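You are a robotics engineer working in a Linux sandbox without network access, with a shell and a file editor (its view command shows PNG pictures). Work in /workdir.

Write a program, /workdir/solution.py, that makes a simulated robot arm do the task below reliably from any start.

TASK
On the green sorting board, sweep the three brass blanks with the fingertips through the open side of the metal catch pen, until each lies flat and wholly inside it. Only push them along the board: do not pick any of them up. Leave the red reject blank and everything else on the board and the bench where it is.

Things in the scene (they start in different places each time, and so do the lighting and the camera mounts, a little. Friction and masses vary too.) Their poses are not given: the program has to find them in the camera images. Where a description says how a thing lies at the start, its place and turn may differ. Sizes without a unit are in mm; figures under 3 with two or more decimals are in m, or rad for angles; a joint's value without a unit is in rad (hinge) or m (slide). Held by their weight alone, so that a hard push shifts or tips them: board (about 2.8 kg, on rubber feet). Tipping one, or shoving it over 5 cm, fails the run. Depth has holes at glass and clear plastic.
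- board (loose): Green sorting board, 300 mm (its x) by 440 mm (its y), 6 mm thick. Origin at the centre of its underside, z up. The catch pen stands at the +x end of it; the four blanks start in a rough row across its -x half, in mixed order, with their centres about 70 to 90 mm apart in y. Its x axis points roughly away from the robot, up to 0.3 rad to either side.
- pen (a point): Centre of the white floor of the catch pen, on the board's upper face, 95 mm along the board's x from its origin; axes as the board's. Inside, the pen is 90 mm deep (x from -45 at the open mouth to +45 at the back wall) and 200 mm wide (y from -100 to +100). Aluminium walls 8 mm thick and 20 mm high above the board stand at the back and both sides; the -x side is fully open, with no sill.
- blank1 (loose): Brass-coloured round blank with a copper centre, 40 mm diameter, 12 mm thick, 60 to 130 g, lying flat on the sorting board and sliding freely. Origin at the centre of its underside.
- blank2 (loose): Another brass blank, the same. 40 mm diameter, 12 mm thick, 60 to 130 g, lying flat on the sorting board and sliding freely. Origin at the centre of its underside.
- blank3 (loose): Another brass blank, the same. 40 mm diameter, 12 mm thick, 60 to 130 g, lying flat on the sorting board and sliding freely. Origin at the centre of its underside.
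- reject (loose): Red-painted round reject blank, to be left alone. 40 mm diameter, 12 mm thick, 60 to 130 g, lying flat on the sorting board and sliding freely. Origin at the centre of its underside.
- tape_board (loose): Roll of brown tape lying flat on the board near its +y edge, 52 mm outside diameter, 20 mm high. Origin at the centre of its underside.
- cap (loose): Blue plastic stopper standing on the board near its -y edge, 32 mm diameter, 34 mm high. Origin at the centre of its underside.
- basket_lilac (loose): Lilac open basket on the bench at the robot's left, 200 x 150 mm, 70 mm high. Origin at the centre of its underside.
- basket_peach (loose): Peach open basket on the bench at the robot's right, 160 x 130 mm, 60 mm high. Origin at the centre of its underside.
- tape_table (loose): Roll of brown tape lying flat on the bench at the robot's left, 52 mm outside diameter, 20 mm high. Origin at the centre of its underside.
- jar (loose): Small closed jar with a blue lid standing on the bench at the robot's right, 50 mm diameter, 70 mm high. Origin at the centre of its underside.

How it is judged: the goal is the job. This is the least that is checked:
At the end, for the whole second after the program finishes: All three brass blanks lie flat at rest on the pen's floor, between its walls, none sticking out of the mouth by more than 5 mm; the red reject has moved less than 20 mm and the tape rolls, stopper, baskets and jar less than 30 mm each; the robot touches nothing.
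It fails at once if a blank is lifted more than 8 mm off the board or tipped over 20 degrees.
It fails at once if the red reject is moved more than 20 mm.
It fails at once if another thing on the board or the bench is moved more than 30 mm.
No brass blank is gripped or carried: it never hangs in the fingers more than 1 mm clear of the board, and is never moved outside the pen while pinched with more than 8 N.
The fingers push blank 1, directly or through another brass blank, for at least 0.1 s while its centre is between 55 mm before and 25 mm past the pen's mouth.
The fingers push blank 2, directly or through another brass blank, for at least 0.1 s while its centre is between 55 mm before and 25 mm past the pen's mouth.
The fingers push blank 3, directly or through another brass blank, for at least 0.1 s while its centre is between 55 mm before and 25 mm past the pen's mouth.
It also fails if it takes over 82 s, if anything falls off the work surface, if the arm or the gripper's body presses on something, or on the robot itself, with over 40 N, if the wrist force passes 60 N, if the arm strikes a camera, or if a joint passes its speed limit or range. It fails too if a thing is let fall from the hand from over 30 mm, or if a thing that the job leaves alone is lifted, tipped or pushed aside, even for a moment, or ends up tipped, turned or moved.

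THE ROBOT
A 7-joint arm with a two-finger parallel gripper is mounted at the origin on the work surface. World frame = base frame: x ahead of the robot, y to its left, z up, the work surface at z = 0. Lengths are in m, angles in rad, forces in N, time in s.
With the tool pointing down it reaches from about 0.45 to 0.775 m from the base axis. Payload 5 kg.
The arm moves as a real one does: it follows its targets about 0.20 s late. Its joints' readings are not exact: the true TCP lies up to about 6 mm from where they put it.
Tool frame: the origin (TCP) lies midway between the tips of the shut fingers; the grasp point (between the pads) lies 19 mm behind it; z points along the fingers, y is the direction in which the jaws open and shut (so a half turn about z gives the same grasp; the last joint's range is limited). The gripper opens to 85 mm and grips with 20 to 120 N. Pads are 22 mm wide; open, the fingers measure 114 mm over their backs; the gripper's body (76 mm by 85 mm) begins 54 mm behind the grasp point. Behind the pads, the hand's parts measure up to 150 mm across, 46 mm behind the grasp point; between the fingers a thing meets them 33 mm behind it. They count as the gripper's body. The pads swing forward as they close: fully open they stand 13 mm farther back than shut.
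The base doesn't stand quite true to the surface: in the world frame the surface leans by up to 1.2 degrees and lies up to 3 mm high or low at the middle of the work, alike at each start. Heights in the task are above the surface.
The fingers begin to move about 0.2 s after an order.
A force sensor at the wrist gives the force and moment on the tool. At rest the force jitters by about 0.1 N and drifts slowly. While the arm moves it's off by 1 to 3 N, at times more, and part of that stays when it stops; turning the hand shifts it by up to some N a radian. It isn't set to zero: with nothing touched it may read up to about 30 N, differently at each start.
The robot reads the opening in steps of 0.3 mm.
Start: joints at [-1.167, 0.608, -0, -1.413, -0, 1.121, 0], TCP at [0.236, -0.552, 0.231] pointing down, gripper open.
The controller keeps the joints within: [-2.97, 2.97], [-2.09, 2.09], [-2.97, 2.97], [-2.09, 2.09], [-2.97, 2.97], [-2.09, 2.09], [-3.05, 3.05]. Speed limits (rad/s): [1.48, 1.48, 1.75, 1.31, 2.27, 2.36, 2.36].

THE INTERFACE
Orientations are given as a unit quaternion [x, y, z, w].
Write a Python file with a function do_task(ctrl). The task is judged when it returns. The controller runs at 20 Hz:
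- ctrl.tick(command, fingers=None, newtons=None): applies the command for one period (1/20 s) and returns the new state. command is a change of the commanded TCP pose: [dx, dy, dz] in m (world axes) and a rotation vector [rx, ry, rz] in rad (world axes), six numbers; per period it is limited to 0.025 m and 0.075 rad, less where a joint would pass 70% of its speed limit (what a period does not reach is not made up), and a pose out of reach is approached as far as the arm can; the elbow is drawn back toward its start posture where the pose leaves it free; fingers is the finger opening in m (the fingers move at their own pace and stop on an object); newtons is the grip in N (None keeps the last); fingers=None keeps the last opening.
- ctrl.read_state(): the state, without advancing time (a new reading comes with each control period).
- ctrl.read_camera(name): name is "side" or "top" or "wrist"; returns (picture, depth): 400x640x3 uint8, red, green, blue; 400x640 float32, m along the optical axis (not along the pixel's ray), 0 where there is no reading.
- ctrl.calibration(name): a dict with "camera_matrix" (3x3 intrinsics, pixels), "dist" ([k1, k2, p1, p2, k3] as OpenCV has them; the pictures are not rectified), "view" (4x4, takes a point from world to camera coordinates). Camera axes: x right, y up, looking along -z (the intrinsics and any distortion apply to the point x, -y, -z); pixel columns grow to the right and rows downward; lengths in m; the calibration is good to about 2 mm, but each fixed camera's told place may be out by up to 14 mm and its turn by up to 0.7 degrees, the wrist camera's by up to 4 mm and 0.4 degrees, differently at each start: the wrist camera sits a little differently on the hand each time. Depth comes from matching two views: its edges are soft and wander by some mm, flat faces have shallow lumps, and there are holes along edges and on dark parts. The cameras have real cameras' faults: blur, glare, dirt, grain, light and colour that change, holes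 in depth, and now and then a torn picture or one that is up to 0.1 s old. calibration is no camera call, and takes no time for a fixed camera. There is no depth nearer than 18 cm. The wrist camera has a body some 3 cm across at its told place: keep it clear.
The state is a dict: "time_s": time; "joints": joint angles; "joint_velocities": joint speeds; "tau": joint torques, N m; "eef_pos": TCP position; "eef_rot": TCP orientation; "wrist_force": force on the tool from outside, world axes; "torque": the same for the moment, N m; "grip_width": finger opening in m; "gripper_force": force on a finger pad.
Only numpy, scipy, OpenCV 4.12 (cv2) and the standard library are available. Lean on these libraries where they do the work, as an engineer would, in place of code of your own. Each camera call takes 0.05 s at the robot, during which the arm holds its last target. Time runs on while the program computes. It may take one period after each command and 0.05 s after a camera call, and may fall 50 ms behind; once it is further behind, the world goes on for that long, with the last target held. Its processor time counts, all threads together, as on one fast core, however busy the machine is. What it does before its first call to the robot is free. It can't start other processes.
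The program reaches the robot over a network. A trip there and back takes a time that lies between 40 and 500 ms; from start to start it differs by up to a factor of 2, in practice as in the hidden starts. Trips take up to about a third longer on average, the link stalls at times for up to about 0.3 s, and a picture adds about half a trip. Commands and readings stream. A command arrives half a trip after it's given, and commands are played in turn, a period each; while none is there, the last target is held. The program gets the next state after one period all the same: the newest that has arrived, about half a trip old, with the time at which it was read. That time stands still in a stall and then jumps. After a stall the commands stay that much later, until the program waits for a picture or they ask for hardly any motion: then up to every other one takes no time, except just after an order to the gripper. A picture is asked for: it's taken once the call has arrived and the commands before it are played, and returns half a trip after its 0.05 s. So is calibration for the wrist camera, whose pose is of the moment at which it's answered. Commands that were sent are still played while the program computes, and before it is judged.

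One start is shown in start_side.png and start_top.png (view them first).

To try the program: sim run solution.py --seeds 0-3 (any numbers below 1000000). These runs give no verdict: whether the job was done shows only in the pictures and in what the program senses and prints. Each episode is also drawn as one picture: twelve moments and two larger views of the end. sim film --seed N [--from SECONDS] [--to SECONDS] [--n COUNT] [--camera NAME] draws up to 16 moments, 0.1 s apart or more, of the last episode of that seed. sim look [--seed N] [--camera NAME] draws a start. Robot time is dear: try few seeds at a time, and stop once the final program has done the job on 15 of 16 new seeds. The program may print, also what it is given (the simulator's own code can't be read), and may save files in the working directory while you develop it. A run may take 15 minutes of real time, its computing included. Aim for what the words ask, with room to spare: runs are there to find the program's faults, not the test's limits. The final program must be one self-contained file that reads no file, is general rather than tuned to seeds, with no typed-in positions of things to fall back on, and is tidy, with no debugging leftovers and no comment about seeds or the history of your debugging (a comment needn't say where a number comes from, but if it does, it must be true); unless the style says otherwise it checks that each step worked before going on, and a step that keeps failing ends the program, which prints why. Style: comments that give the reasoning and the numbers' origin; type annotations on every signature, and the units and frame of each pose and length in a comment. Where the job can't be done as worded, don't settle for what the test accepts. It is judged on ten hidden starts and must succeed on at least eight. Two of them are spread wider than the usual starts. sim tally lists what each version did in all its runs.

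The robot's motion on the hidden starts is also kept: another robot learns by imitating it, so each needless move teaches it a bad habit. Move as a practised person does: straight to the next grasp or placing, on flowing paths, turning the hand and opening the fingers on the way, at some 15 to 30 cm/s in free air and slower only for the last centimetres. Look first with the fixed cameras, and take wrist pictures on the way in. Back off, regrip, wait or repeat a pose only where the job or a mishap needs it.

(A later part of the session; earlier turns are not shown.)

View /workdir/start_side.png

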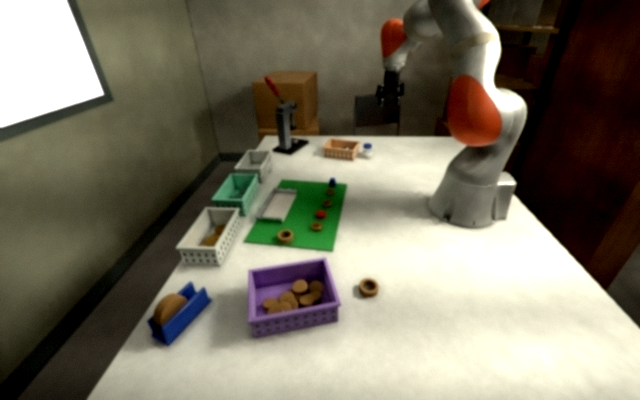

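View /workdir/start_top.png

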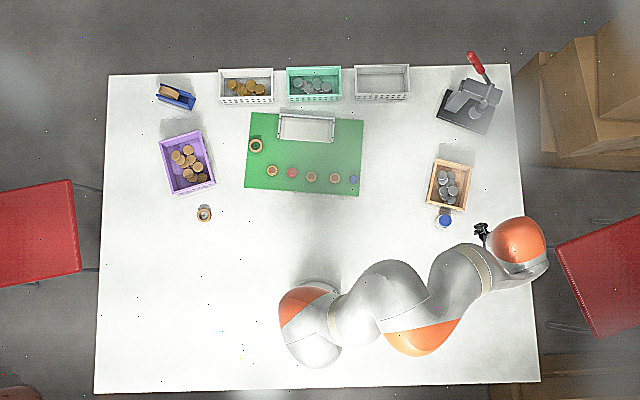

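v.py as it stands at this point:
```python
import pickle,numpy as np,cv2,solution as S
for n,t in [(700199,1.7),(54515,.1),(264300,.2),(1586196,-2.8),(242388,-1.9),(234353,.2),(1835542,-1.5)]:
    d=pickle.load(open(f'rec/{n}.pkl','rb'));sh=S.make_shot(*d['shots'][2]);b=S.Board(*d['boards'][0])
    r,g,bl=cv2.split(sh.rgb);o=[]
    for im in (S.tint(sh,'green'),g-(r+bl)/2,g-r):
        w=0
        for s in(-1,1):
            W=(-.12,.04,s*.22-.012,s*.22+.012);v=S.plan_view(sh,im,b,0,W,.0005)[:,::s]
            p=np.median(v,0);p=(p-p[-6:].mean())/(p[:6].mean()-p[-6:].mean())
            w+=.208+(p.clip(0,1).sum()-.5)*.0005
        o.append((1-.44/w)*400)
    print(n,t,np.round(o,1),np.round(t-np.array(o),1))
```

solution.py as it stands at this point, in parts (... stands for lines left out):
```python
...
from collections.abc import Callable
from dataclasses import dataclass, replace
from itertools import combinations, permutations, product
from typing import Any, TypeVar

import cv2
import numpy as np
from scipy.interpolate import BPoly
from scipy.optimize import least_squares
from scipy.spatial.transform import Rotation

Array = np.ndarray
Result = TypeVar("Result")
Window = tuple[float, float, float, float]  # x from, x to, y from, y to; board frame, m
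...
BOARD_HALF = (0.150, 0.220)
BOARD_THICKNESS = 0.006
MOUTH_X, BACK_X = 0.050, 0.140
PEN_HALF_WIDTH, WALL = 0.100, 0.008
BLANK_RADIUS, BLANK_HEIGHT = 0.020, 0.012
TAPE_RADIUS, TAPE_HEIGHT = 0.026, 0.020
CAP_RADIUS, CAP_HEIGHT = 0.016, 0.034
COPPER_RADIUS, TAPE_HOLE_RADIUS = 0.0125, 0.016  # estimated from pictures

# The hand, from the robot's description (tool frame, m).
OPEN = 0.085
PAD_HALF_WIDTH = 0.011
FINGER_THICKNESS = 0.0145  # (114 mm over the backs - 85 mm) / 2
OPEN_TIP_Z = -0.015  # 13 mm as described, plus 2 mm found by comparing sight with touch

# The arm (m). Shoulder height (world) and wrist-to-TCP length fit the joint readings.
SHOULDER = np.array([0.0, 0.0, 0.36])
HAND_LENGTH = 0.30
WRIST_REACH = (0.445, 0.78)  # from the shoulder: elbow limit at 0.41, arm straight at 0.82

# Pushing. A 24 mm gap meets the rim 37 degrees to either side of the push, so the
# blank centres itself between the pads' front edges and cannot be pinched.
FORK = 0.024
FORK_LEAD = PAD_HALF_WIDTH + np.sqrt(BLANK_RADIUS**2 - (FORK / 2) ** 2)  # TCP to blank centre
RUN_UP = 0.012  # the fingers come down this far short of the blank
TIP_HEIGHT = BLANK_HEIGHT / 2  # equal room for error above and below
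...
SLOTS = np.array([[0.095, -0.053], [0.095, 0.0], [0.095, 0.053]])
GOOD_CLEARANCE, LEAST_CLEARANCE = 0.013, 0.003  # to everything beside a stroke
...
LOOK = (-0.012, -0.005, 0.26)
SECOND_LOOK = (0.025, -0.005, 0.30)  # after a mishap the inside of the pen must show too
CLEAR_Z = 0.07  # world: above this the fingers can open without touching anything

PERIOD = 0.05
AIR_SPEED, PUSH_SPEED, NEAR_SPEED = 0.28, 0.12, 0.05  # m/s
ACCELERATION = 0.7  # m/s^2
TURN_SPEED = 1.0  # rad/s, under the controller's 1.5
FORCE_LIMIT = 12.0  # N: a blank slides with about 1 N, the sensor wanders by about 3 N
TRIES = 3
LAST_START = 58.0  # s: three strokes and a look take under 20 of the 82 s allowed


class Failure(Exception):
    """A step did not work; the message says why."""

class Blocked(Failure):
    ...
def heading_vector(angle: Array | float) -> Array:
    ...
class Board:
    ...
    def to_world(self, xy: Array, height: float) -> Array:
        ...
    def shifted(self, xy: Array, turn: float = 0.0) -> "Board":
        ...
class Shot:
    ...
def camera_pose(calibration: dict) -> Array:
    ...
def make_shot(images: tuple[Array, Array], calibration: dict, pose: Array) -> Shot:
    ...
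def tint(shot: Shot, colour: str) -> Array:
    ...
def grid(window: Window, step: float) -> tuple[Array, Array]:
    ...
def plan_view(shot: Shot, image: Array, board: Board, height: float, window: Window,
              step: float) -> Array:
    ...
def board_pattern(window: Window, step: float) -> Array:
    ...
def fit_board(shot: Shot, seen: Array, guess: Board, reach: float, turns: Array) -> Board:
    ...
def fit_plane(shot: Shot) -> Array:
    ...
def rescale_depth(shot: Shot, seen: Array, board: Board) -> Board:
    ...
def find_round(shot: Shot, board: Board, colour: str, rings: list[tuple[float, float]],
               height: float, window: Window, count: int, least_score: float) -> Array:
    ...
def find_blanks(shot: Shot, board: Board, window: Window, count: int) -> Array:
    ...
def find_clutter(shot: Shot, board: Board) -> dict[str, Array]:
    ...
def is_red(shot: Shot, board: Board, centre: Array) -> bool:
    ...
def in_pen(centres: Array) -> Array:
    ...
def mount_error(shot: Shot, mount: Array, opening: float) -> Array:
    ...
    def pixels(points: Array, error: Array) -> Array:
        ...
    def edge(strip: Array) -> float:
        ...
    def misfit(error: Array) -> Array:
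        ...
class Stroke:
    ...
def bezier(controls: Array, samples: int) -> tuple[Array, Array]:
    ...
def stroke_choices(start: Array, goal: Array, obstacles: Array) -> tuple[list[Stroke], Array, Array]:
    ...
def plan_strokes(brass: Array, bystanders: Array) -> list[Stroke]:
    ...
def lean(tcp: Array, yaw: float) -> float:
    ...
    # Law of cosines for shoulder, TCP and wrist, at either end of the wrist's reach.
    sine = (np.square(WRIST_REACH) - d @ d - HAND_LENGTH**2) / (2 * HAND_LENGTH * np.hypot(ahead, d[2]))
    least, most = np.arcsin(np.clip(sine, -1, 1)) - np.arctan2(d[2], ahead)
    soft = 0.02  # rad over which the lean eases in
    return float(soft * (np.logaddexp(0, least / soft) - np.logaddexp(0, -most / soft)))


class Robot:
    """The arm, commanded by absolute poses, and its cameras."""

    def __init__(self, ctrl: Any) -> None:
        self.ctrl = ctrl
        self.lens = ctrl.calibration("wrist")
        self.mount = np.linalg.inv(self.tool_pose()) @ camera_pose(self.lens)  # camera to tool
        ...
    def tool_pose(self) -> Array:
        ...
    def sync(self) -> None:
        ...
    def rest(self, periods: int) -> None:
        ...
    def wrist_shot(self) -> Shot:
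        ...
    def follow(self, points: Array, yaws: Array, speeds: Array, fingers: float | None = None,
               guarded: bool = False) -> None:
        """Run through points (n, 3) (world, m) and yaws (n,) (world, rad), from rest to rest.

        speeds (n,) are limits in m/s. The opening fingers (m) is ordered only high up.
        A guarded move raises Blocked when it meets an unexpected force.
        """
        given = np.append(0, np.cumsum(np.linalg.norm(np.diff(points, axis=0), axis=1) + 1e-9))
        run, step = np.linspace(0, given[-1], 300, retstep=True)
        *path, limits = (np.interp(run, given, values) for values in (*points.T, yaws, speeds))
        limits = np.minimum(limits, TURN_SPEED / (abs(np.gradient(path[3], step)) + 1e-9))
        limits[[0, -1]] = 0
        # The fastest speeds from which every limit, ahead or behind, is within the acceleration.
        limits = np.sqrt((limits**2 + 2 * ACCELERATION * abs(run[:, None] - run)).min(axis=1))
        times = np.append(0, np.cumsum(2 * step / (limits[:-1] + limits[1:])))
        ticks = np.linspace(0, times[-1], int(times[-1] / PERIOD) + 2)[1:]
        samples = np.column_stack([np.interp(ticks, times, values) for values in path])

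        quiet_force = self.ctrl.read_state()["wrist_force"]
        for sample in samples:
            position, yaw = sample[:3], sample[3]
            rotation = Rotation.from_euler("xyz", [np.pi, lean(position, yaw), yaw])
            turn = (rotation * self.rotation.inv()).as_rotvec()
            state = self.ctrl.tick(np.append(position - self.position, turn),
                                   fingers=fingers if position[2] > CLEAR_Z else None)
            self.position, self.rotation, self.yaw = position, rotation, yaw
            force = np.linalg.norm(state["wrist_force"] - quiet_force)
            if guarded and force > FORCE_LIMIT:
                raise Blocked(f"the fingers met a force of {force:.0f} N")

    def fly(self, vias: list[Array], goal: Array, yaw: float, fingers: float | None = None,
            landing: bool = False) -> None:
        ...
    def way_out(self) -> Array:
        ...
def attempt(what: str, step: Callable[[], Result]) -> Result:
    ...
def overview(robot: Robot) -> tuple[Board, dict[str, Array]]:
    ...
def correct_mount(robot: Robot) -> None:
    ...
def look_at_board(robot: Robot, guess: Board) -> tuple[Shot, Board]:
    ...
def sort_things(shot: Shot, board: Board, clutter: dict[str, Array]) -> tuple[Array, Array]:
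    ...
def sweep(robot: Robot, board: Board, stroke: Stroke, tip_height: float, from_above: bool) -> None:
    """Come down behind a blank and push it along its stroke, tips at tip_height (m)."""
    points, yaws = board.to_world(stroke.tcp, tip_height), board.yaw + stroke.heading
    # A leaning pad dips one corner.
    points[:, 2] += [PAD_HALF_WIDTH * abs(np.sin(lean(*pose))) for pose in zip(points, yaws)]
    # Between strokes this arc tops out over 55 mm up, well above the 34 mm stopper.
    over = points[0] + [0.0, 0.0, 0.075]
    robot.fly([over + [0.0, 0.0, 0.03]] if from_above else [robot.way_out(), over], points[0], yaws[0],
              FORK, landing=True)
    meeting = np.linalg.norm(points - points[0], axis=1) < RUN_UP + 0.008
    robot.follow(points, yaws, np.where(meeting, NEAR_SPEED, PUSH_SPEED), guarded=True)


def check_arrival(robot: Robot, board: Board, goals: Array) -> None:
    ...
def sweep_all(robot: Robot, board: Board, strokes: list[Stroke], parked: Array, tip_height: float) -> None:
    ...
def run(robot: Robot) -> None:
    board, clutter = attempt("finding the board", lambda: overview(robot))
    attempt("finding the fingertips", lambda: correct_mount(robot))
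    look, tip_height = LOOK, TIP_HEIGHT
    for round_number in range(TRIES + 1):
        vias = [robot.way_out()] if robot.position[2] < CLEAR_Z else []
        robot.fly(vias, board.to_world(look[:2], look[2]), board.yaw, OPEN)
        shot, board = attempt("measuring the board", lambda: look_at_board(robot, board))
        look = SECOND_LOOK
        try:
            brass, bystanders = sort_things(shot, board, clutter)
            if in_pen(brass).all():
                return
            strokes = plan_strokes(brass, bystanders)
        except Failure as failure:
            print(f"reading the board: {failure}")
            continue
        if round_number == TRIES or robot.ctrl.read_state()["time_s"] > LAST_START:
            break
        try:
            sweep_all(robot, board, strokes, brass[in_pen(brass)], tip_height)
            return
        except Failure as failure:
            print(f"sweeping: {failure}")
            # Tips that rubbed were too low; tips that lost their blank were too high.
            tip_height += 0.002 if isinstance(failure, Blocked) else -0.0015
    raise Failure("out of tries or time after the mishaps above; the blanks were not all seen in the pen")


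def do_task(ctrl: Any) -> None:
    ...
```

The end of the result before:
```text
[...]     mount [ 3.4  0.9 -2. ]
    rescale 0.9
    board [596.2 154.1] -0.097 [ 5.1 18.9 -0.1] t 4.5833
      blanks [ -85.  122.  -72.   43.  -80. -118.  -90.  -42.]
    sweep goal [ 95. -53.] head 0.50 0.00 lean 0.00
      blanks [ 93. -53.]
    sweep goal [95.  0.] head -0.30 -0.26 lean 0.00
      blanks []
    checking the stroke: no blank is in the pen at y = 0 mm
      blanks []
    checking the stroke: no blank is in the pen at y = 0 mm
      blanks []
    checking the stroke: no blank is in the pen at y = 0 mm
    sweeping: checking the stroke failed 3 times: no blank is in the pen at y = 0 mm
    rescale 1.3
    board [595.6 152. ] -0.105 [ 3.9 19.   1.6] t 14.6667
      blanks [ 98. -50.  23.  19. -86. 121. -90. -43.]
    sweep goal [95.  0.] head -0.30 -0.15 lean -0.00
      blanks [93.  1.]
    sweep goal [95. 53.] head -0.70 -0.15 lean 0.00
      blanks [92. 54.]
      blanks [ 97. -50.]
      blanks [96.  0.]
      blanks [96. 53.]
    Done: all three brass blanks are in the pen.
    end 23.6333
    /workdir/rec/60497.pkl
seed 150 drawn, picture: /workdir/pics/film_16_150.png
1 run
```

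```bash
cd /workdir; cat > v.py <<'E'
import pickle,numpy as np,glob
np.set_printoptions(precision=2,suppress=True,linewidth=170)
lim=np.array([1.48, 1.48, 1.75, 1.31, 2.27, 2.36, 2.36])
for n in (264300,1586196,242388,234353,1835542,208474,661039,27690,60497):
    d=pickle.load(open(f'rec/{n}.pkl','rb'));L=d['log']
    c=np.array([x[0] for x in L]);v=abs(np.array([x[1]['joint_velocities'] for x in L]))/lim
    p=L[0][1]['eef_pos']+c[:,:3].cumsum(0)
    print(n,v.max(0),v.argmax(0),(L[-1][1]['eef_pos']-p[-1])*1e3, 'final',np.round(d['shots'][2][2][:3,3],2))
    q=np.array([x[1]['eef_pos'] for x in L]);low=np.nonzero((p[:,2]<.016)&(abs(c[:,2])<2e-4))[0]
    from scipy.spatial import cKDTree
    dense=np.vstack([p[:-1]+(p[1:]-p[:-1])*u for u in np.linspace(0,1,20)])
    m=q[:,2]<.014;dd,i=cKDTree(dense).query(q[m]);print('   low path error',np.percentile(dd,[50,95])*1e3)
E
python3 v.py
```

```text
264300 [0.41 0.39 0.18 0.53 0.14 0.26 0.45] [ 58  91  39 157 235  82 231] [  1.3    0.45 -12.25] final [0.55 0.16 0.41]
   low path error [0.21 0.88]
1586196 [0.35 0.36 0.14 0.64 0.07 0.27 0.37] [ 54 152  33 154 223  83 223] [  2.25   0.33 -21.13] final [0.69 0.01 0.41]
   low path error [0.16 0.8 ]
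242388 [0.38 0.35 0.14 0.63 0.11 0.24 0.46] [ 53 156  27 159  88  87 234] [  1.42   0.1  -13.03] final [0.61 0.03 0.41]
   low path error [0.24 0.78]
234353 [0.37 0.34 0.14 0.55 0.16 0.23 0.44] [ 50  86  25 154  85  78  80] [ 1.12  0.03 -9.89] final [0.56 0.   0.41]
   low path error [0.25 0.69]
1835542 [0.35 0.35 0.14 0.63 0.14 0.22 0.39] [ 43 141  21 144 244 149  74] [ 0.88  0.03 -7.84] final [ 0.57 -0.12  0.41]
   low path error [0.31 1.17]
208474 [0.38 0.31 0.14 0.51 0.14 0.27 0.47] [231  86  26 152 110  79 231] [  2.36   0.46 -23.21] final [ 0.61 -0.05  0.41]
   low path error [0.28 1.1 ]
661039 [0.35 0.34 0.14 0.61 0.06 0.3  0.32] [ 43 139  26 145 220  73 221] [ 0.92 -0.2  -8.05] final [ 0.61 -0.11  0.41]
   low path error [0.15 0.94]
27690 [0.36 0.35 0.14 0.62 0.13 0.22 0.43] [ 50 221  23 223 256 157  83] [  1.18   0.18 -10.66] final [ 0.63 -0.05  0.41]
   low path error [0.35 0.99]
60497 [0.37 0.29 0.13 0.47 0.11 0.28 0.47] [ 58 157  34  84  94  93 310] [  1.32  -0.12 -12.9 ] final [0.65 0.14 0.41]
   low path error [0.25 0.79]
```

```bash
cd /workdir; python3 - <<'E'
s=open('solution.py').read()
def rep(a,b):
    global s
    assert s.count(a)==1,a
    s=s.replace(a,b)
rep("""# The arm (m). Shoulder height (world) and wrist-to-TCP length fit the joint readings.
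SHOULDER = np.array([0.0, 0.0, 0.36])
HAND_LENGTH = 0.30
""","""# The arm (m; the shoulder in the world frame). These lengths fit the joint readings.
SHOULDER = np.array([0.0, 0.0, 0.36])
UPPER_ARM, FOREARM, HAND_LENGTH = 0.42, 0.40, 0.30
""")
rep("""under the controller's 1.5
""","""under the controller's 1.5
ELBOW_SPEED = 0.78  # rad/s: the controller drops motion beyond 70 % of 1.31
""")
a=s.index("def lean(");b=s.index("class Robot")
s=s[:a]+'''def lean(tcp: Array, yaw: Array) -> Array:
    """Pitch (rad, wrist ahead of the tips) that keeps TCPs (n, 3) (world, m) within reach.

    yaw (n,) is that of the tool's x (world, rad). The pitch is zero for most of the
    bench. Pitching about the jaws' axis keeps both fingertips at one height.
    """
    d = tcp - SHOULDER
    ahead, up = (d[:, :2] * heading_vector(yaw)).sum(axis=1), d[:, 2]
    # Law of cosines for shoulder, TCP and wrist, at either end of the wrist's reach.
    excess = np.square(WRIST_REACH)[:, None] - (d**2).sum(axis=1) - HAND_LENGTH**2
    sine = excess / (2 * HAND_LENGTH * np.hypot(ahead, up))
    least, most = np.arcsin(np.clip(sine, -1, 1)) - np.arctan2(up, ahead)
    soft = 0.02  # rad over which the lean eases in
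    return soft * (np.logaddexp(0, least / soft) - np.logaddexp(0, -most / soft))


def tool_rotation(tcp: Array, yaw: Array) -> Rotation:
    """Tool-to-world rotations, fingers down, for TCPs (n, 3) (world, m) and yaws (n,) (rad)."""
    return Rotation.from_euler("xyz", np.column_stack([np.full(len(yaw), np.pi), lean(tcp, yaw), yaw]))


def elbow_angle(tcp: Array, yaw: Array) -> Array:
    """The elbow's bend (n,) (rad) for TCPs (n, 3) (world, m) and yaws (n,) (rad)."""
    wrist = tcp - tool_rotation(tcp, yaw).apply([0.0, 0.0, HAND_LENGTH]) - SHOULDER
    cosine = ((wrist**2).sum(axis=1) - UPPER_ARM**2 - FOREARM**2) / (2 * UPPER_ARM * FOREARM)
    return np.arccos(np.clip(cosine, -1, 1))


'''+s[b:]
rep('''from scipy.interpolate import BPoly''','''from scipy.interpolate import BPoly, make_interp_spline''')
a=s.index("        *path, limits =");b=s.index("        limits[[0, -1]]")
s=s[:a]+'''        path = make_interp_spline(given, np.column_stack([points, yaws]), k=1)(run)
        limits = np.interp(run, given, speeds)
        elbow = elbow_angle(path[:, :3], path[:, 3])
        for angle, rate in ((path[:, 3], TURN_SPEED), (elbow, ELBOW_SPEED)):
            limits = np.minimum(limits, rate / (abs(np.gradient(angle, step)) + 1e-9))
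'''+s[b:]
rep("samples = np.column_stack([np.interp(ticks, times, values) for values in path])","""samples = make_interp_spline(times, path, k=1)(ticks)
        points, yaws = samples[:, :3], samples[:, 3]""")
rep("""        for sample in samples:
            position, yaw = sample[:3], sample[3]
            rotation = Rotation.from_euler("xyz", [np.pi, lean(position, yaw), yaw])
""","""        for position, yaw, rotation in zip(points, yaws, tool_rotation(points, yaws)):
""")
rep("""    # A leaning pad dips one corner.
    points[:, 2] += [PAD_HALF_WIDTH * abs(np.sin(lean(*pose))) for pose in zip(points, yaws)]
""","""    points[:, 2] += PAD_HALF_WIDTH * abs(np.sin(lean(points, yaws)))  # a leaning pad dips one corner
""")
rep("""    attempt("finding the fingertips", lambda: correct_mount(robot))
""","""    try:
        attempt("finding the fingertips", lambda: correct_mount(robot))
    except Failure:
        # Something dark may lie behind them here; at the look pose the ground is another.
        robot.fly([], board.to_world(LOOK[:2], LOOK[2]), board.yaw)
        attempt("finding the fingertips over the board", lambda: correct_mount(robot))
""")
rep("this arc tops out over 55 mm up","this arc tops out some 55 mm up")
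open('solution.py','w').write(s)
E
cat > t4.py <<'E'
import numpy as np,solution as S,time
from scipy.spatial.transform import Rotation as R
class C:
    def __init__(s):s.p=np.array([.2357,-.5517,.2313]);s.r=R.from_quat([.8345,-.5509,0,0]);s.L=[]
    def read_state(s):return dict(eef_pos=s.p.copy(),eef_rot=s.r.as_quat(),wrist_force=np.zeros(3))
    def tick(s,c,fingers=None):
        s.p=s.p+c[:3];s.r=R.from_rotvec(c[3:])*s.r;W=s.p-s.r.apply([0,0,.3])-S.SHOULDER;D=np.linalg.norm(W)
        s.L.append([*s.p,D,np.arccos((D*D-.3364)/.336),np.arctan2(W[1],W[0]),np.arctan2(W[2],np.hypot(*W[:2])),np.linalg.norm(c[:3]),np.linalg.norm(c[3:]),np.arccos(-s.r.as_matrix()[2,2])]);return s.read_state()
for o,yaw in [((.46,.0),.0),((.47,.2),-.35),((.47,-.2),.35),((.7,.2),.35),((.7,-.22),.3),((.72,0),0),((.58,0),0)]:
    c=C();r=S.Robot.__new__(S.Robot);r.ctrl=c;r.sync();b=S.Board(np.array(o),yaw,np.array([0,.018,.003]))
    t=time.process_time()
    for i in range(2): r.fly([],b.to_world(S.LOOK[:2],S.LOOK[2]),yaw)
    st=S.plan_strokes(np.array([[-.1,.13],[-.1,-.13],[-.07,.04]]),np.array([[-.08,-.05,.02],[0,.19,.026],[0,-.195,.016]]))
    for k in st:S.sweep(r,b,k,.006,k is st[0])
    r.fly([r.way_out()],b.to_world(S.SECOND_LOOK[:2],S.SECOND_LOOK[2]),yaw)
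    L=np.array(c.L);d=lambda x:abs(np.diff(x)).max()*20
    print(o,'T %.1f D %.3f %.3f q4 %.2f q1 %.2f q2 %.2f v %.2f w %.2f lean %.2f cpu %.2f'%(len(L)/20,L[:,3].min(),L[:,3].max(),d(L[:,4])/1.31,d(L[:,5])/1.48,d(L[:,6]+L[:,4]*.49)/1.48,L[:,7].max()*20,L[:,8].max()*20,L[:,9].max(),time.process_time()-t))
E
python3 t4.py; python3 -m pyflakes solution.py 2>&1 | head; awk 'length>110' solution.py
```

```text
(0.46, 0.0) T 15.3 D 0.445 0.623 q4 0.54 q1 0.45 q2 0.45 v 0.28 w 1.44 lean nan cpu 0.04
(0.47, 0.2) T 16.0 D 0.445 0.623 q4 0.59 q1 0.59 q2 0.45 v 0.28 w 2.69 lean nan cpu 0.04
(0.47, -0.2) T 15.4 D 0.445 0.623 q4 0.58 q1 0.37 q2 0.39 v 0.28 w 1.30 lean nan cpu 0.03
(0.7, 0.2) T 16.9 D 0.523 0.780 q4 0.59 q1 0.38 q2 0.33 v 0.28 w 0.94 lean nan cpu 0.04
(0.7, -0.22) T 16.3 D 0.545 0.780 q4 0.59 q1 0.32 q2 0.34 v 0.28 w 1.00 lean nan cpu 0.04
(0.72, 0) T 16.3 D 0.569 0.779 q4 0.59 q1 0.35 q2 0.36 v 0.28 w 0.90 lean nan cpu 0.04
(0.58, 0) T 15.6 D 0.472 0.653 q4 0.58 q1 0.39 q2 0.38 v 0.28 w 0.99 lean nan cpu 0.04
/workdir/t4.py:8: RuntimeWarning: invalid value encountered in arccos
  s.L.append([*s.p,D,np.arccos((D*D-.3364)/.336),np.arctan2(W[1],W[0]),np.arctan2(W[2],np.hypot(*W[:2])),np.linalg.norm(c[:3]),np.linalg.norm(c[3:]),np.arccos(-s.r.as_matrix()[2,2])]);return s.read_state()
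```

```bash
cd /workdir; python3 - <<'E'
s=open('solution.py').read()
a=s.index("        elbow = elbow_angle");b=s.index("        limits[[0, -1]]")
s=s[:a]+'''        rotations = tool_rotation(path[:, :3], path[:, 3])
        turned = np.append(0, np.cumsum((rotations[1:] * rotations[:-1].inv()).magnitude()))
        for angle, rate in ((turned, TURN_SPEED), (elbow_angle(path[:, :3], rotations), ELBOW_SPEED)):
            limits = np.minimum(limits, rate / (abs(np.gradient(angle, step)) + 1e-9))
'''+s[b:]
s=s.replace('''def elbow_angle(tcp: Array, yaw: Array) -> Array:
    """The elbow's bend (n,) (rad) for TCPs (n, 3) (world, m) and yaws (n,) (rad)."""
    wrist = tcp - tool_rotation(tcp, yaw).apply(''','''def elbow_angle(tcp: Array, rotations: Rotation) -> Array:
    """The elbow's bend (n,) (rad) for TCPs (n, 3) (world, m) and tool-to-world rotations."""
    wrist = tcp - rotations.apply(''')
open('solution.py','w').write(s)
E
sed -i 's/np.arccos(-s.r.as_matrix()\[2,2\])/np.arccos(min(1,-s.r.as_matrix()[2,2]))/' t4.py; python3 t4.py
```

```text
(0.46, 0.0) T 15.5 D 0.445 0.623 q4 0.54 q1 0.45 q2 0.45 v 0.28 w 1.00 lean 0.51 cpu 0.04
(0.47, 0.2) T 16.5 D 0.445 0.623 q4 0.59 q1 0.50 q2 0.45 v 0.28 w 0.99 lean 0.53 cpu 0.04
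(0.47, -0.2) T 15.5 D 0.445 0.623 q4 0.58 q1 0.37 q2 0.39 v 0.28 w 0.99 lean 0.44 cpu 0.04
(0.7, 0.2) T 16.9 D 0.523 0.780 q4 0.59 q1 0.38 q2 0.33 v 0.28 w 0.94 lean 0.08 cpu 0.04
(0.7, -0.22) T 16.3 D 0.545 0.780 q4 0.59 q1 0.32 q2 0.34 v 0.28 w 1.00 lean 0.17 cpu 0.04
(0.72, 0) T 16.3 D 0.569 0.779 q4 0.59 q1 0.35 q2 0.36 v 0.28 w 0.90 lean 0.04 cpu 0.04
(0.58, 0) T 15.6 D 0.472 0.653 q4 0.58 q1 0.39 q2 0.38 v 0.28 w 0.99 lean 0.00 cpu 0.04
```

```bash
cd /workdir; sed -n '28,80p;385,640p' solution.py
```

```bash
cd /workdir; sim run solution.py --seeds 5000-5007
```

```text
from scipy.spatial.transform import Rotation

Array = np.ndarray
Result = TypeVar("Result")
Window = tuple[float, float, float, float]  # x from, x to, y from, y to; board frame, m

# The things, from the task's description (board frame, m).
BOARD_HALF = (0.150, 0.220)
BOARD_THICKNESS = 0.006
MOUTH_X, BACK_X = 0.050, 0.140
PEN_HALF_WIDTH, WALL = 0.100, 0.008
BLANK_RADIUS, BLANK_HEIGHT = 0.020, 0.012
TAPE_RADIUS, TAPE_HEIGHT = 0.026, 0.020
CAP_RADIUS, CAP_HEIGHT = 0.016, 0.034
COPPER_RADIUS, TAPE_HOLE_RADIUS = 0.0125, 0.016  # estimated from pictures

# The hand, from the robot's description (tool frame, m).
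OPEN = 0.085
PAD_HALF_WIDTH = 0.011
FINGER_THICKNESS = 0.0145  # (114 mm over the backs - 85 mm) / 2
OPEN_TIP_Z = -0.015  # 13 mm as described, plus 2 mm found by comparing sight with touch

# The arm (m; the shoulder in the world frame). These lengths fit the joint readings.
SHOULDER = np.array([0.0, 0.0, 0.36])
UPPER_ARM, FOREARM, HAND_LENGTH = 0.42, 0.40, 0.30
WRIST_REACH = (0.445, 0.78)  # from the shoulder: elbow limit at 0.41, arm straight at 0.82

# Pushing. A 24 mm gap meets the rim 37 degrees to either side of the push, so the
# blank centres itself between the pads' front edges and cannot be pinched.
FORK = 0.024
FORK_LEAD = PAD_HALF_WIDTH + np.sqrt(BLANK_RADIUS**2 - (FORK / 2) ** 2)  # TCP to blank centre
RUN_UP = 0.012  # the fingers come down this far short of the blank
TIP_HEIGHT = BLANK_HEIGHT / 2  # equal room for error above and below
# Resting places, board frame: mid-depth, 13 mm between blanks, 25 mm or more to the walls.
SLOTS = np.array([[0.095, -0.053], [0.095, 0.0], [0.095, 0.053]])
GOOD_CLEARANCE, LEAST_CLEARANCE = 0.013, 0.003  # to everything beside a stroke

# TCP for the wrist look (board x, y, height). The picture holds the row, the board's
# sides, and the mouth or the near edge, even with the top camera's worst error of some
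# 35 mm (14 mm, and 0.7 degrees at 1.8 m).
LOOK = (-0.012, -0.005, 0.26)
SECOND_LOOK = (0.025, -0.005, 0.30)  # after a mishap the inside of the pen must show too
CLEAR_Z = 0.07  # world: above this the fingers can open without touching anything

PERIOD = 0.05
AIR_SPEED, PUSH_SPEED, NEAR_SPEED = 0.28, 0.12, 0.05  # m/s
ACCELERATION = 0.7  # m/s^2
TURN_SPEED = 1.0  # rad/s, under the controller's 1.5
ELBOW_SPEED = 0.78  # rad/s: the controller drops motion beyond 70 % of 1.31
FORCE_LIMIT = 12.0  # N: a blank slides with about 1 N, the sensor wanders by about 3 N
TRIES = 3
LAST_START = 58.0  # s: three strokes and a look take under 20 of the 82 s allowed

    """
    first, last = np.array(list(product(np.linspace(-0.8, 0.8, 17), np.linspace(-0.3, 0.3, 5)))).T
    handle = np.linalg.norm(goal - start) / 3
    centre, tangent = bezier(np.broadcast_arrays(start, start + handle * heading_vector(first),
                                                 goal - handle * heading_vector(last), goal), 30)
    heading = np.arctan2(tangent[..., 1], tangent[..., 0])
    tcp = centre - FORK_LEAD * heading_vector(heading)
    tcp = np.concatenate([tcp[:1] - RUN_UP * heading_vector(first), tcp])
    heading = np.concatenate([heading[:1], heading])

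    # The blank is a disc, and the two fingers together a box about the TCP.
    offset = obstacles[:, :2] - tcp[:, :, None]
    along = np.einsum("nckd,ncd->nck", offset, heading_vector(heading))
    across = np.einsum("nckd,ncd->nck", offset, heading_vector(heading + np.pi / 2))
    to_fingers = np.hypot(np.maximum(abs(along) - PAD_HALF_WIDTH, 0),
                          np.maximum(abs(across) - FORK / 2 - FINGER_THICKNESS, 0))
    to_blank = np.hypot(along - FORK_LEAD, across)[1:] - BLANK_RADIUS
    clearance = np.minimum(to_fingers.min(axis=0), to_blank.min(axis=0)) - obstacles[:, 2]
    turning = len(heading) * (np.diff(heading, axis=0) ** 2).sum(axis=0) + last**2
    return [Stroke(tcp[:, i], heading[:, i], goal) for i in range(len(first))], turning, clearance


def plan_strokes(brass: Array, bystanders: Array) -> list[Stroke]:
    """Strokes, in order, for those brass blanks (n, 2) that are not yet in the pen.

    bystanders are rows of x, y, radius; all in the board frame, m. Blanks keep their
    left-to-right order, so paths never cross. Taking an inner blank first can free
    the way for an outer one, so every order is tried.
    """
    parked, loose = brass[in_pen(brass)], brass[~in_pen(brass)]
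    loose = loose[np.argsort(loose[:, 1])]
    count = len(loose)
    free = [slot for slot in SLOTS if (np.linalg.norm(parked - slot, axis=1) > 2 * BLANK_RADIUS).all()]
    walls = [[x, side * (PEN_HALF_WIDTH + WALL / 2), WALL / 2]
             for x in np.arange(MOUTH_X, BACK_X - 0.03, 0.012) for side in (-1, 1)]
    best_cost, best = np.inf, None
    for goals in combinations(free, count):
        blanks = [[*centre, BLANK_RADIUS] for centre in (*loose, *goals, *parked)]
        obstacles = np.vstack([blanks, bystanders, walls])
        choices = [stroke_choices(start, goal, obstacles) for start, goal in zip(loose, goals)]
        for order in permutations(range(count)):
            present = np.ones(len(obstacles), bool)
            present[count:2 * count] = False  # the goals, still empty
            total, strokes = 0.1 * abs(np.diff(order)).sum(), []  # neighbours in turn: less travel
            for i in order:
                candidates, turning, clearances = choices[i]
                present[i] = False
                clearance = clearances[:, present].min(axis=1)
                # 3 mm short of a good clearance weighs as much as turning through a radian.
                cost = turning + (np.maximum(GOOD_CLEARANCE - clearance, 0) / 0.003) ** 2
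                cost[clearance < LEAST_CLEARANCE] = np.inf
                total += cost.min()
                strokes.append(candidates[int(cost.argmin())])
                present[count + i] = True
            if total < best_cost:
                best_cost, best = total, strokes
    if best is None:
        raise Failure("there is no clear way to push every blank into the pen")
    return best


# ---------------------------------------------------------------- moving


def lean(tcp: Array, yaw: Array) -> Array:
    """Pitch (rad, wrist ahead of the tips) that keeps TCPs (n, 3) (world, m) within reach.

    yaw (n,) is that of the tool's x (world, rad). The pitch is zero for most of the
    bench. Pitching about the jaws' axis keeps both fingertips at one height.
    """
    d = tcp - SHOULDER
    ahead, up = (d[:, :2] * heading_vector(yaw)).sum(axis=1), d[:, 2]
    # Law of cosines for shoulder, TCP and wrist, at either end of the wrist's reach.
    excess = np.square(WRIST_REACH)[:, None] - (d**2).sum(axis=1) - HAND_LENGTH**2
    sine = excess / (2 * HAND_LENGTH * np.hypot(ahead, up))
    least, most = np.arcsin(np.clip(sine, -1, 1)) - np.arctan2(up, ahead)
    soft = 0.02  # rad over which the lean eases in
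    return soft * (np.logaddexp(0, least / soft) - np.logaddexp(0, -most / soft))


def tool_rotation(tcp: Array, yaw: Array) -> Rotation:
    """Tool-to-world rotations, fingers down, for TCPs (n, 3) (world, m) and yaws (n,) (rad)."""
    return Rotation.from_euler("xyz", np.column_stack([np.full(len(yaw), np.pi), lean(tcp, yaw), yaw]))


def elbow_angle(tcp: Array, rotations: Rotation) -> Array:
    """The elbow's bend (n,) (rad) for TCPs (n, 3) (world, m) and tool-to-world rotations."""
    wrist = tcp - rotations.apply([0.0, 0.0, HAND_LENGTH]) - SHOULDER
    cosine = ((wrist**2).sum(axis=1) - UPPER_ARM**2 - FOREARM**2) / (2 * UPPER_ARM * FOREARM)
    return np.arccos(np.clip(cosine, -1, 1))


class Robot:
    """The arm, commanded by absolute poses, and its cameras."""

    def __init__(self, ctrl: Any) -> None:
        self.ctrl = ctrl
        self.lens = ctrl.calibration("wrist")
        self.mount = np.linalg.inv(self.tool_pose()) @ camera_pose(self.lens)  # camera to tool
        self.sync()

    def tool_pose(self) -> Array:
        """4x4 pose, tool to world (m), as last read."""
        state = self.ctrl.read_state()
        pose = np.eye(4)
        pose[:3, :3], pose[:3, 3] = Rotation.from_quat(state["eef_rot"]).as_matrix(), state["eef_pos"]
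        return pose

    def sync(self) -> None:
        """At rest, take the reading as the commanded pose: clipped commands are never made up."""
        pose = self.tool_pose()
        self.position = pose[:3, 3]  # world, m
        self.rotation = Rotation.from_matrix(pose[:3, :3])
        self.yaw = float(np.arctan2(pose[1, 0], pose[0, 0]))  # of the tool's x, world, rad

    def rest(self, periods: int) -> None:
        for _ in range(periods):
            self.ctrl.tick(np.zeros(6))

    def wrist_shot(self) -> Shot:
        images = self.ctrl.read_camera("wrist")
        return make_shot(images, self.lens, self.tool_pose() @ self.mount)

    def follow(self, points: Array, yaws: Array, speeds: Array, fingers: float | None = None,
               guarded: bool = False) -> None:
        """Run through points (n, 3) (world, m) and yaws (n,) (world, rad), from rest to rest.

        speeds (n,) are limits in m/s. The opening fingers (m) is ordered only high up.
        A guarded move raises Blocked when it meets an unexpected force.
        """
        given = np.append(0, np.cumsum(np.linalg.norm(np.diff(points, axis=0), axis=1) + 1e-9))
        run, step = np.linspace(0, given[-1], 300, retstep=True)
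        path = make_interp_spline(given, np.column_stack([points, yaws]), k=1)(run)
        limits = np.interp(run, given, speeds)
        rotations = tool_rotation(path[:, :3], path[:, 3])
        turned = np.append(0, np.cumsum((rotations[1:] * rotations[:-1].inv()).magnitude()))
        for angle, rate in ((turned, TURN_SPEED), (elbow_angle(path[:, :3], rotations), ELBOW_SPEED)):
            limits = np.minimum(limits, rate / (abs(np.gradient(angle, step)) + 1e-9))
        limits[[0, -1]] = 0
        # The fastest speeds from which every limit, ahead or behind, is within the acceleration.
        limits = np.sqrt((limits**2 + 2 * ACCELERATION * abs(run[:, None] - run)).min(axis=1))
        times = np.append(0, np.cumsum(2 * step / (limits[:-1] + limits[1:])))
        ticks = np.linspace(0, times[-1], int(times[-1] / PERIOD) + 2)[1:]
        samples = make_interp_spline(times, path, k=1)(ticks)
        points, yaws = samples[:, :3], samples[:, 3]

        quiet_force = self.ctrl.read_state()["wrist_force"]
        for position, yaw, rotation in zip(points, yaws, tool_rotation(points, yaws)):
            turn = (rotation * self.rotation.inv()).as_rotvec()
            state = self.ctrl.tick(np.append(position - self.position, turn),
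                                   fingers=fingers if position[2] > CLEAR_Z else None)
            self.position, self.rotation, self.yaw = position, rotation, yaw
            force = np.linalg.norm(state["wrist_force"] - quiet_force)
            if guarded and force > FORCE_LIMIT:
                raise Blocked(f"the fingers met a force of {force:.0f} N")

    def fly(self, vias: list[Array], goal: Array, yaw: float, fingers: float | None = None,
            landing: bool = False) -> None:
        """Curve through the air to goal, drawn toward vias (world, m), turning to yaw (rad)."""
        points, _ = bezier(np.array([self.position, *vias, goal]), 100)
        # The turn is over before the fingers are down among the things.
        share = np.clip(np.linspace(-0.1, 1.2, len(points)), 0, 1)
        yaws = self.yaw + (yaw - self.yaw) * share**2 * (3 - 2 * share)
        near = landing & (np.linalg.norm(points - goal, axis=1) < 0.012)
        self.follow(points, yaws, np.where(near, NEAR_SPEED, AIR_SPEED), fingers)

    def way_out(self) -> Array:
        """Via point (world, m) that takes the fingers back off a blank and up over the things."""
        return self.position + np.append(-0.025 * heading_vector(self.yaw), 0.075)


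# ---------------------------------------------------------------- the job


def attempt(what: str, step: Callable[[], Result]) -> Result:
    """Repeat a step that only looks: pictures can be torn or stale."""
    for _ in range(TRIES):
        try:
            return step()
        except Failure as failure:
            reason = failure
            print(f"{what}: {reason}")
    raise Failure(f"{what} failed {TRIES} times: {reason}")


def overview(robot: Robot) -> tuple[Board, dict[str, Array]]:
    """From the top camera: the board's rough pose, and the clutter on it (see find_clutter)."""
    calibration = robot.ctrl.calibration("top")
    shot = make_shot(robot.ctrl.read_camera("top"), calibration, camera_pose(calibration))
    # The search covers all of the arm's reach ahead of the robot, and twice the usual turn.
    ahead = Board(np.array([np.mean(WRIST_REACH), 0.0]), 0.0, np.array([0.0, 0.0, BOARD_THICKNESS]))
    board = fit_board(shot, np.ones_like(shot.depth), ahead, 0.4, np.linspace(-0.6, 0.6, 21))
    return board, find_clutter(shot, board)


def correct_mount(robot: Robot) -> None:
    """Measure where the wrist camera really sits, while the fingers are wide open."""
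    opening = robot.ctrl.read_state()["grip_width"]
    robot.mount[:3, 3] += mount_error(robot.wrist_shot(), robot.mount, opening)


def look_at_board(robot: Robot, guess: Board) -> tuple[Shot, Board]:
    """A wrist picture with the arm at rest, and the board's exact pose from it."""
    robot.rest(5)  # the arm runs 0.2 s behind its targets
    shot = robot.wrist_shot()
    target = robot.position
    robot.sync()
    if np.linalg.norm(robot.position - target) > 0.004:
        raise Failure("the arm had not come to rest at its target")
    # The fingers are too near to have depth, which masks them; small holes are closed.
    seen = cv2.morphologyEx((shot.depth > 0).astype(np.float32), cv2.MORPH_CLOSE, np.ones((25, 25)))
    board = fit_board(shot, seen, replace(guess, plane=fit_plane(shot)), 0.06, np.zeros(1))
    return shot, rescale_depth(shot, seen, board)


def sort_things(shot: Shot, board: Board, clutter: dict[str, Array]) -> tuple[Array, Array]:
    """The brass blanks (3, 2), and what to leave alone as rows of x, y, radius (board, m).

    The wrist sees tape and stopper at a slant, so it only fills in what the top camera missed.
    """
    if len(clutter) < 2:
        clutter = find_clutter(shot, board) | clutter
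    if len(clutter) < 2:
        raise Failure("the tape roll or the stopper is not in sight")
    others = np.array(list(clutter.values()))
    half_x, half_y = np.array(BOARD_HALF) - BLANK_RADIUS / 2
    centres = find_blanks(shot, board, (-half_x, half_x, -half_y, half_y), 6)
    apart = np.linalg.norm(centres[:, None] - others[:, :2], axis=2) > others[:, 2] + BLANK_RADIUS / 2
    centres = centres[apart.all(axis=1)][:4]
    red = np.array([is_red(shot, board, centre) for centre in centres], bool)
    if (len(centres), red.sum()) != (4, 1):
        raise Failure(f"{(~red).sum()} brass and {red.sum()} red blanks are in sight, not 3 and 1")
    return centres[~red], np.vstack([others, [*centres[red][0], BLANK_RADIUS]])


def sweep(robot: Robot, board: Board, stroke: Stroke, tip_height: float, from_above: bool) -> None:
    """Come down behind a blank and push it along its stroke, tips at tip_height (m)."""
    points, yaws = board.to_world(stroke.tcp, tip_height), board.yaw + stroke.heading
    points[:, 2] += PAD_HALF_WIDTH * abs(np.sin(lean(points, yaws)))  # a leaning pad dips one corner
    # Between strokes this arc tops out some 55 mm up, well above the 34 mm stopper.
    over = points[0] + [0.0, 0.0, 0.075]
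    robot.fly([over + [0.0, 0.0, 0.03]] if from_above else [robot.way_out(), over], points[0], yaws[0],
              FORK, landing=True)
    meeting = np.linalg.norm(points - points[0], axis=1) < RUN_UP + 0.008
    robot.follow(points, yaws, np.where(meeting, NEAR_SPEED, PUSH_SPEED), guarded=True)


def check_arrival(robot: Robot, board: Board, goals: Array) -> None:
    """Check in a wrist picture that a blank lies in the pen at each goal (n, 2) (board, m)."""
    shot = robot.wrist_shot()
    for x, y in goals:
        found = find_blanks(shot, board, (x - 0.03, x + 0.03, y - 0.02, y + 0.02), 1)
        if not in_pen(found).any():
            raise Failure(f"no blank is in the pen at y = {1000 * y:.0f} mm")
```

```text
seed 5000: ran (18.25 s, 0.06 s of it while the program computed)
  peaks (forces smoothed over 0.04 s; joint_speed as a share of its limit): {'wrist_N': 1.6, 'joint_speed': 0.56}
  printed:
    Done: all three brass blanks are in the pen.
seed 5001: ran (19.47 s, 0.05 s of it while the program computed)
  peaks (forces smoothed over 0.04 s; joint_speed as a share of its limit): {'wrist_N': 1.54, 'joint_speed': 0.59}
  printed:
    Done: all three brass blanks are in the pen.
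seed 5002: ran (18.37 s, 0.05 s of it while the program computed)
  peaks (forces smoothed over 0.04 s; joint_speed as a share of its limit): {'wrist_N': 1.54, 'joint_speed': 0.56}
  printed:
    Done: all three brass blanks are in the pen.
seed 5003: ran (20.21 s, 0.05 s of it while the program computed)
  peaks (forces smoothed over 0.04 s; joint_speed as a share of its limit): {'wrist_N': 1.51, 'joint_speed': 0.58}
  printed:
    Done: all three brass blanks are in the pen.
seed 5004: ran (19.57 s, 0.06 s of it while the program computed)
  peaks (forces smoothed over 0.04 s; joint_speed as a share of its limit): {'wrist_N': 1.7, 'joint_speed': 0.59}
  printed:
    Done: all three brass blanks are in the pen.
seed 5005: ran (19.17 s, 0.05 s of it while the program computed)
  peaks (forces smoothed over 0.04 s; joint_speed as a share of its limit): {'wrist_N': 2.02, 'joint_speed': 0.59}
  printed:
    Done: all three brass blanks are in the pen.
seed 5006: ran (19.98 s, 0.07 s of it while the program computed)
  peaks (forces smoothed over 0.04 s; joint_speed as a share of its limit): {'wrist_N': 1.77, 'joint_speed': 0.52}
  printed:
    Done: all three brass blanks are in the pen.
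seed 5007: stopped at 12.76 s: the force at the wrist passed 60 N (12.76 s, 0.13 s of it while the program computed)
  peaks (forces smoothed over 0.04 s; joint_speed as a share of its limit): {'wrist_N': 65.58, 'joint_speed': 0.44}
  printed:
    checking the stroke: no blank is in the pen at y = 53 mm
    checking the stroke: no blank is in the pen at y = 53 mm
    checking the stroke: no blank is in the pen at y = 53 mm
    sweeping: checking the stroke failed 3 times: no blank is in the pen at y = 53 mm
seed 5000 drawn, picture: /workdir/pics/film_24_5000.png
seed 5001 drawn, picture: /workdir/pics/film_24_5001.png
seed 5002 drawn, picture: /workdir/pics/film_24_5002.png
seed 5003 drawn, picture: /workdir/pics/film_24_5003.png
seed 5004 drawn, picture: /workdir/pics/film_24_5004.png
seed 5005 drawn, picture: /workdir/pics/film_24_5005.png
seed 5006 drawn, picture: /workdir/pics/film_24_5006.png
seed 5007 drawn, picture: /workdir/pics/film_24_5007.png
8 run
```

View /workdir/pics/film_24_5007.png

```bash
cd /workdir; sim film --seed 5007 --from 4 --to 12.7 --n 16 --camera wrist
```

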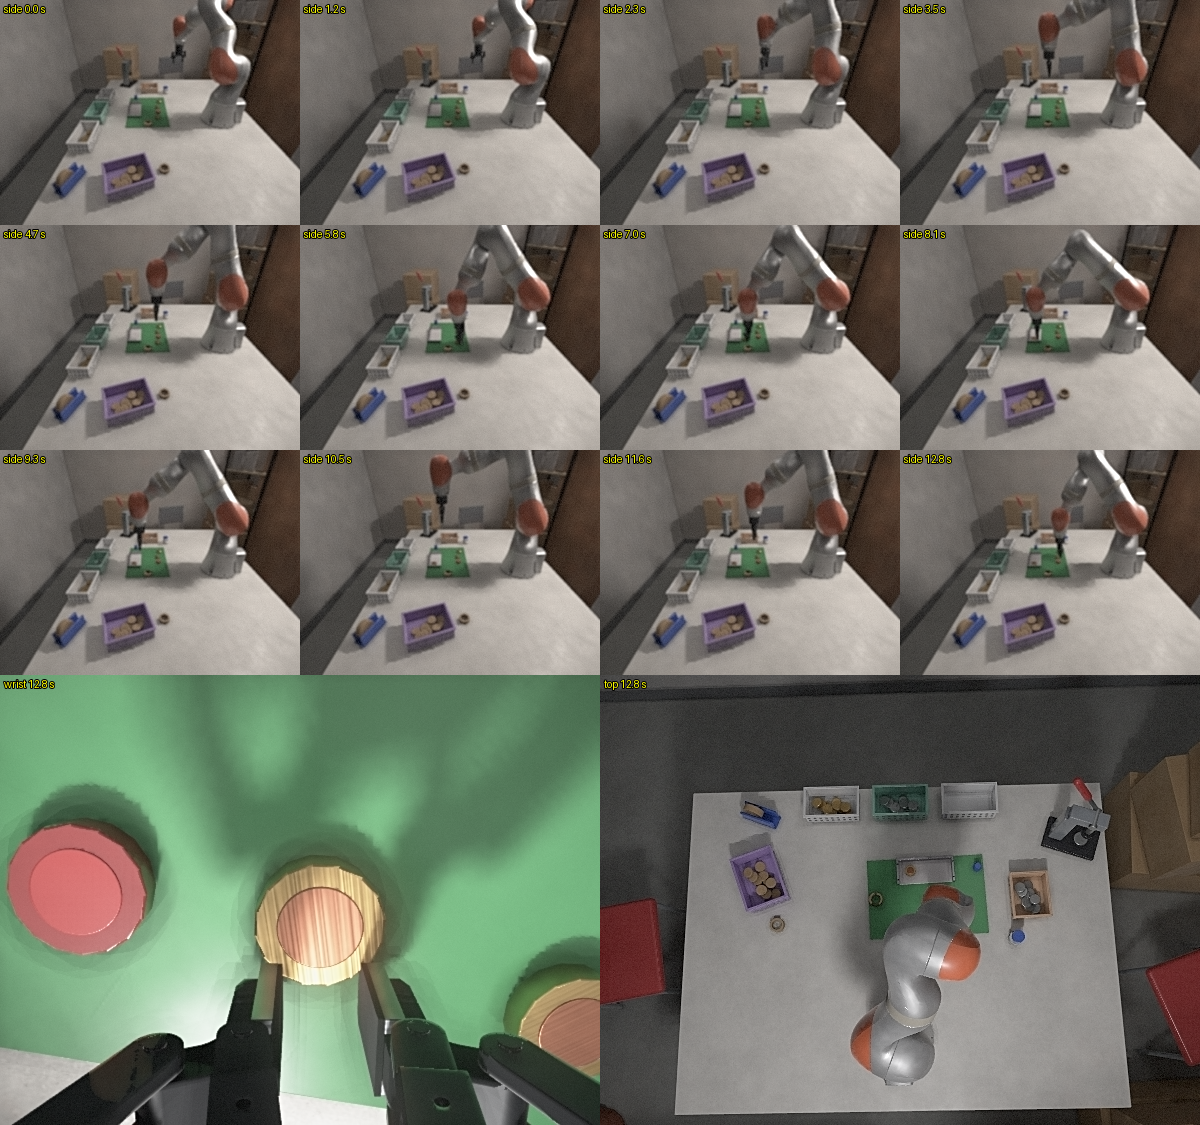

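```text
picture: /workdir/pics/part_1_5007.png
```

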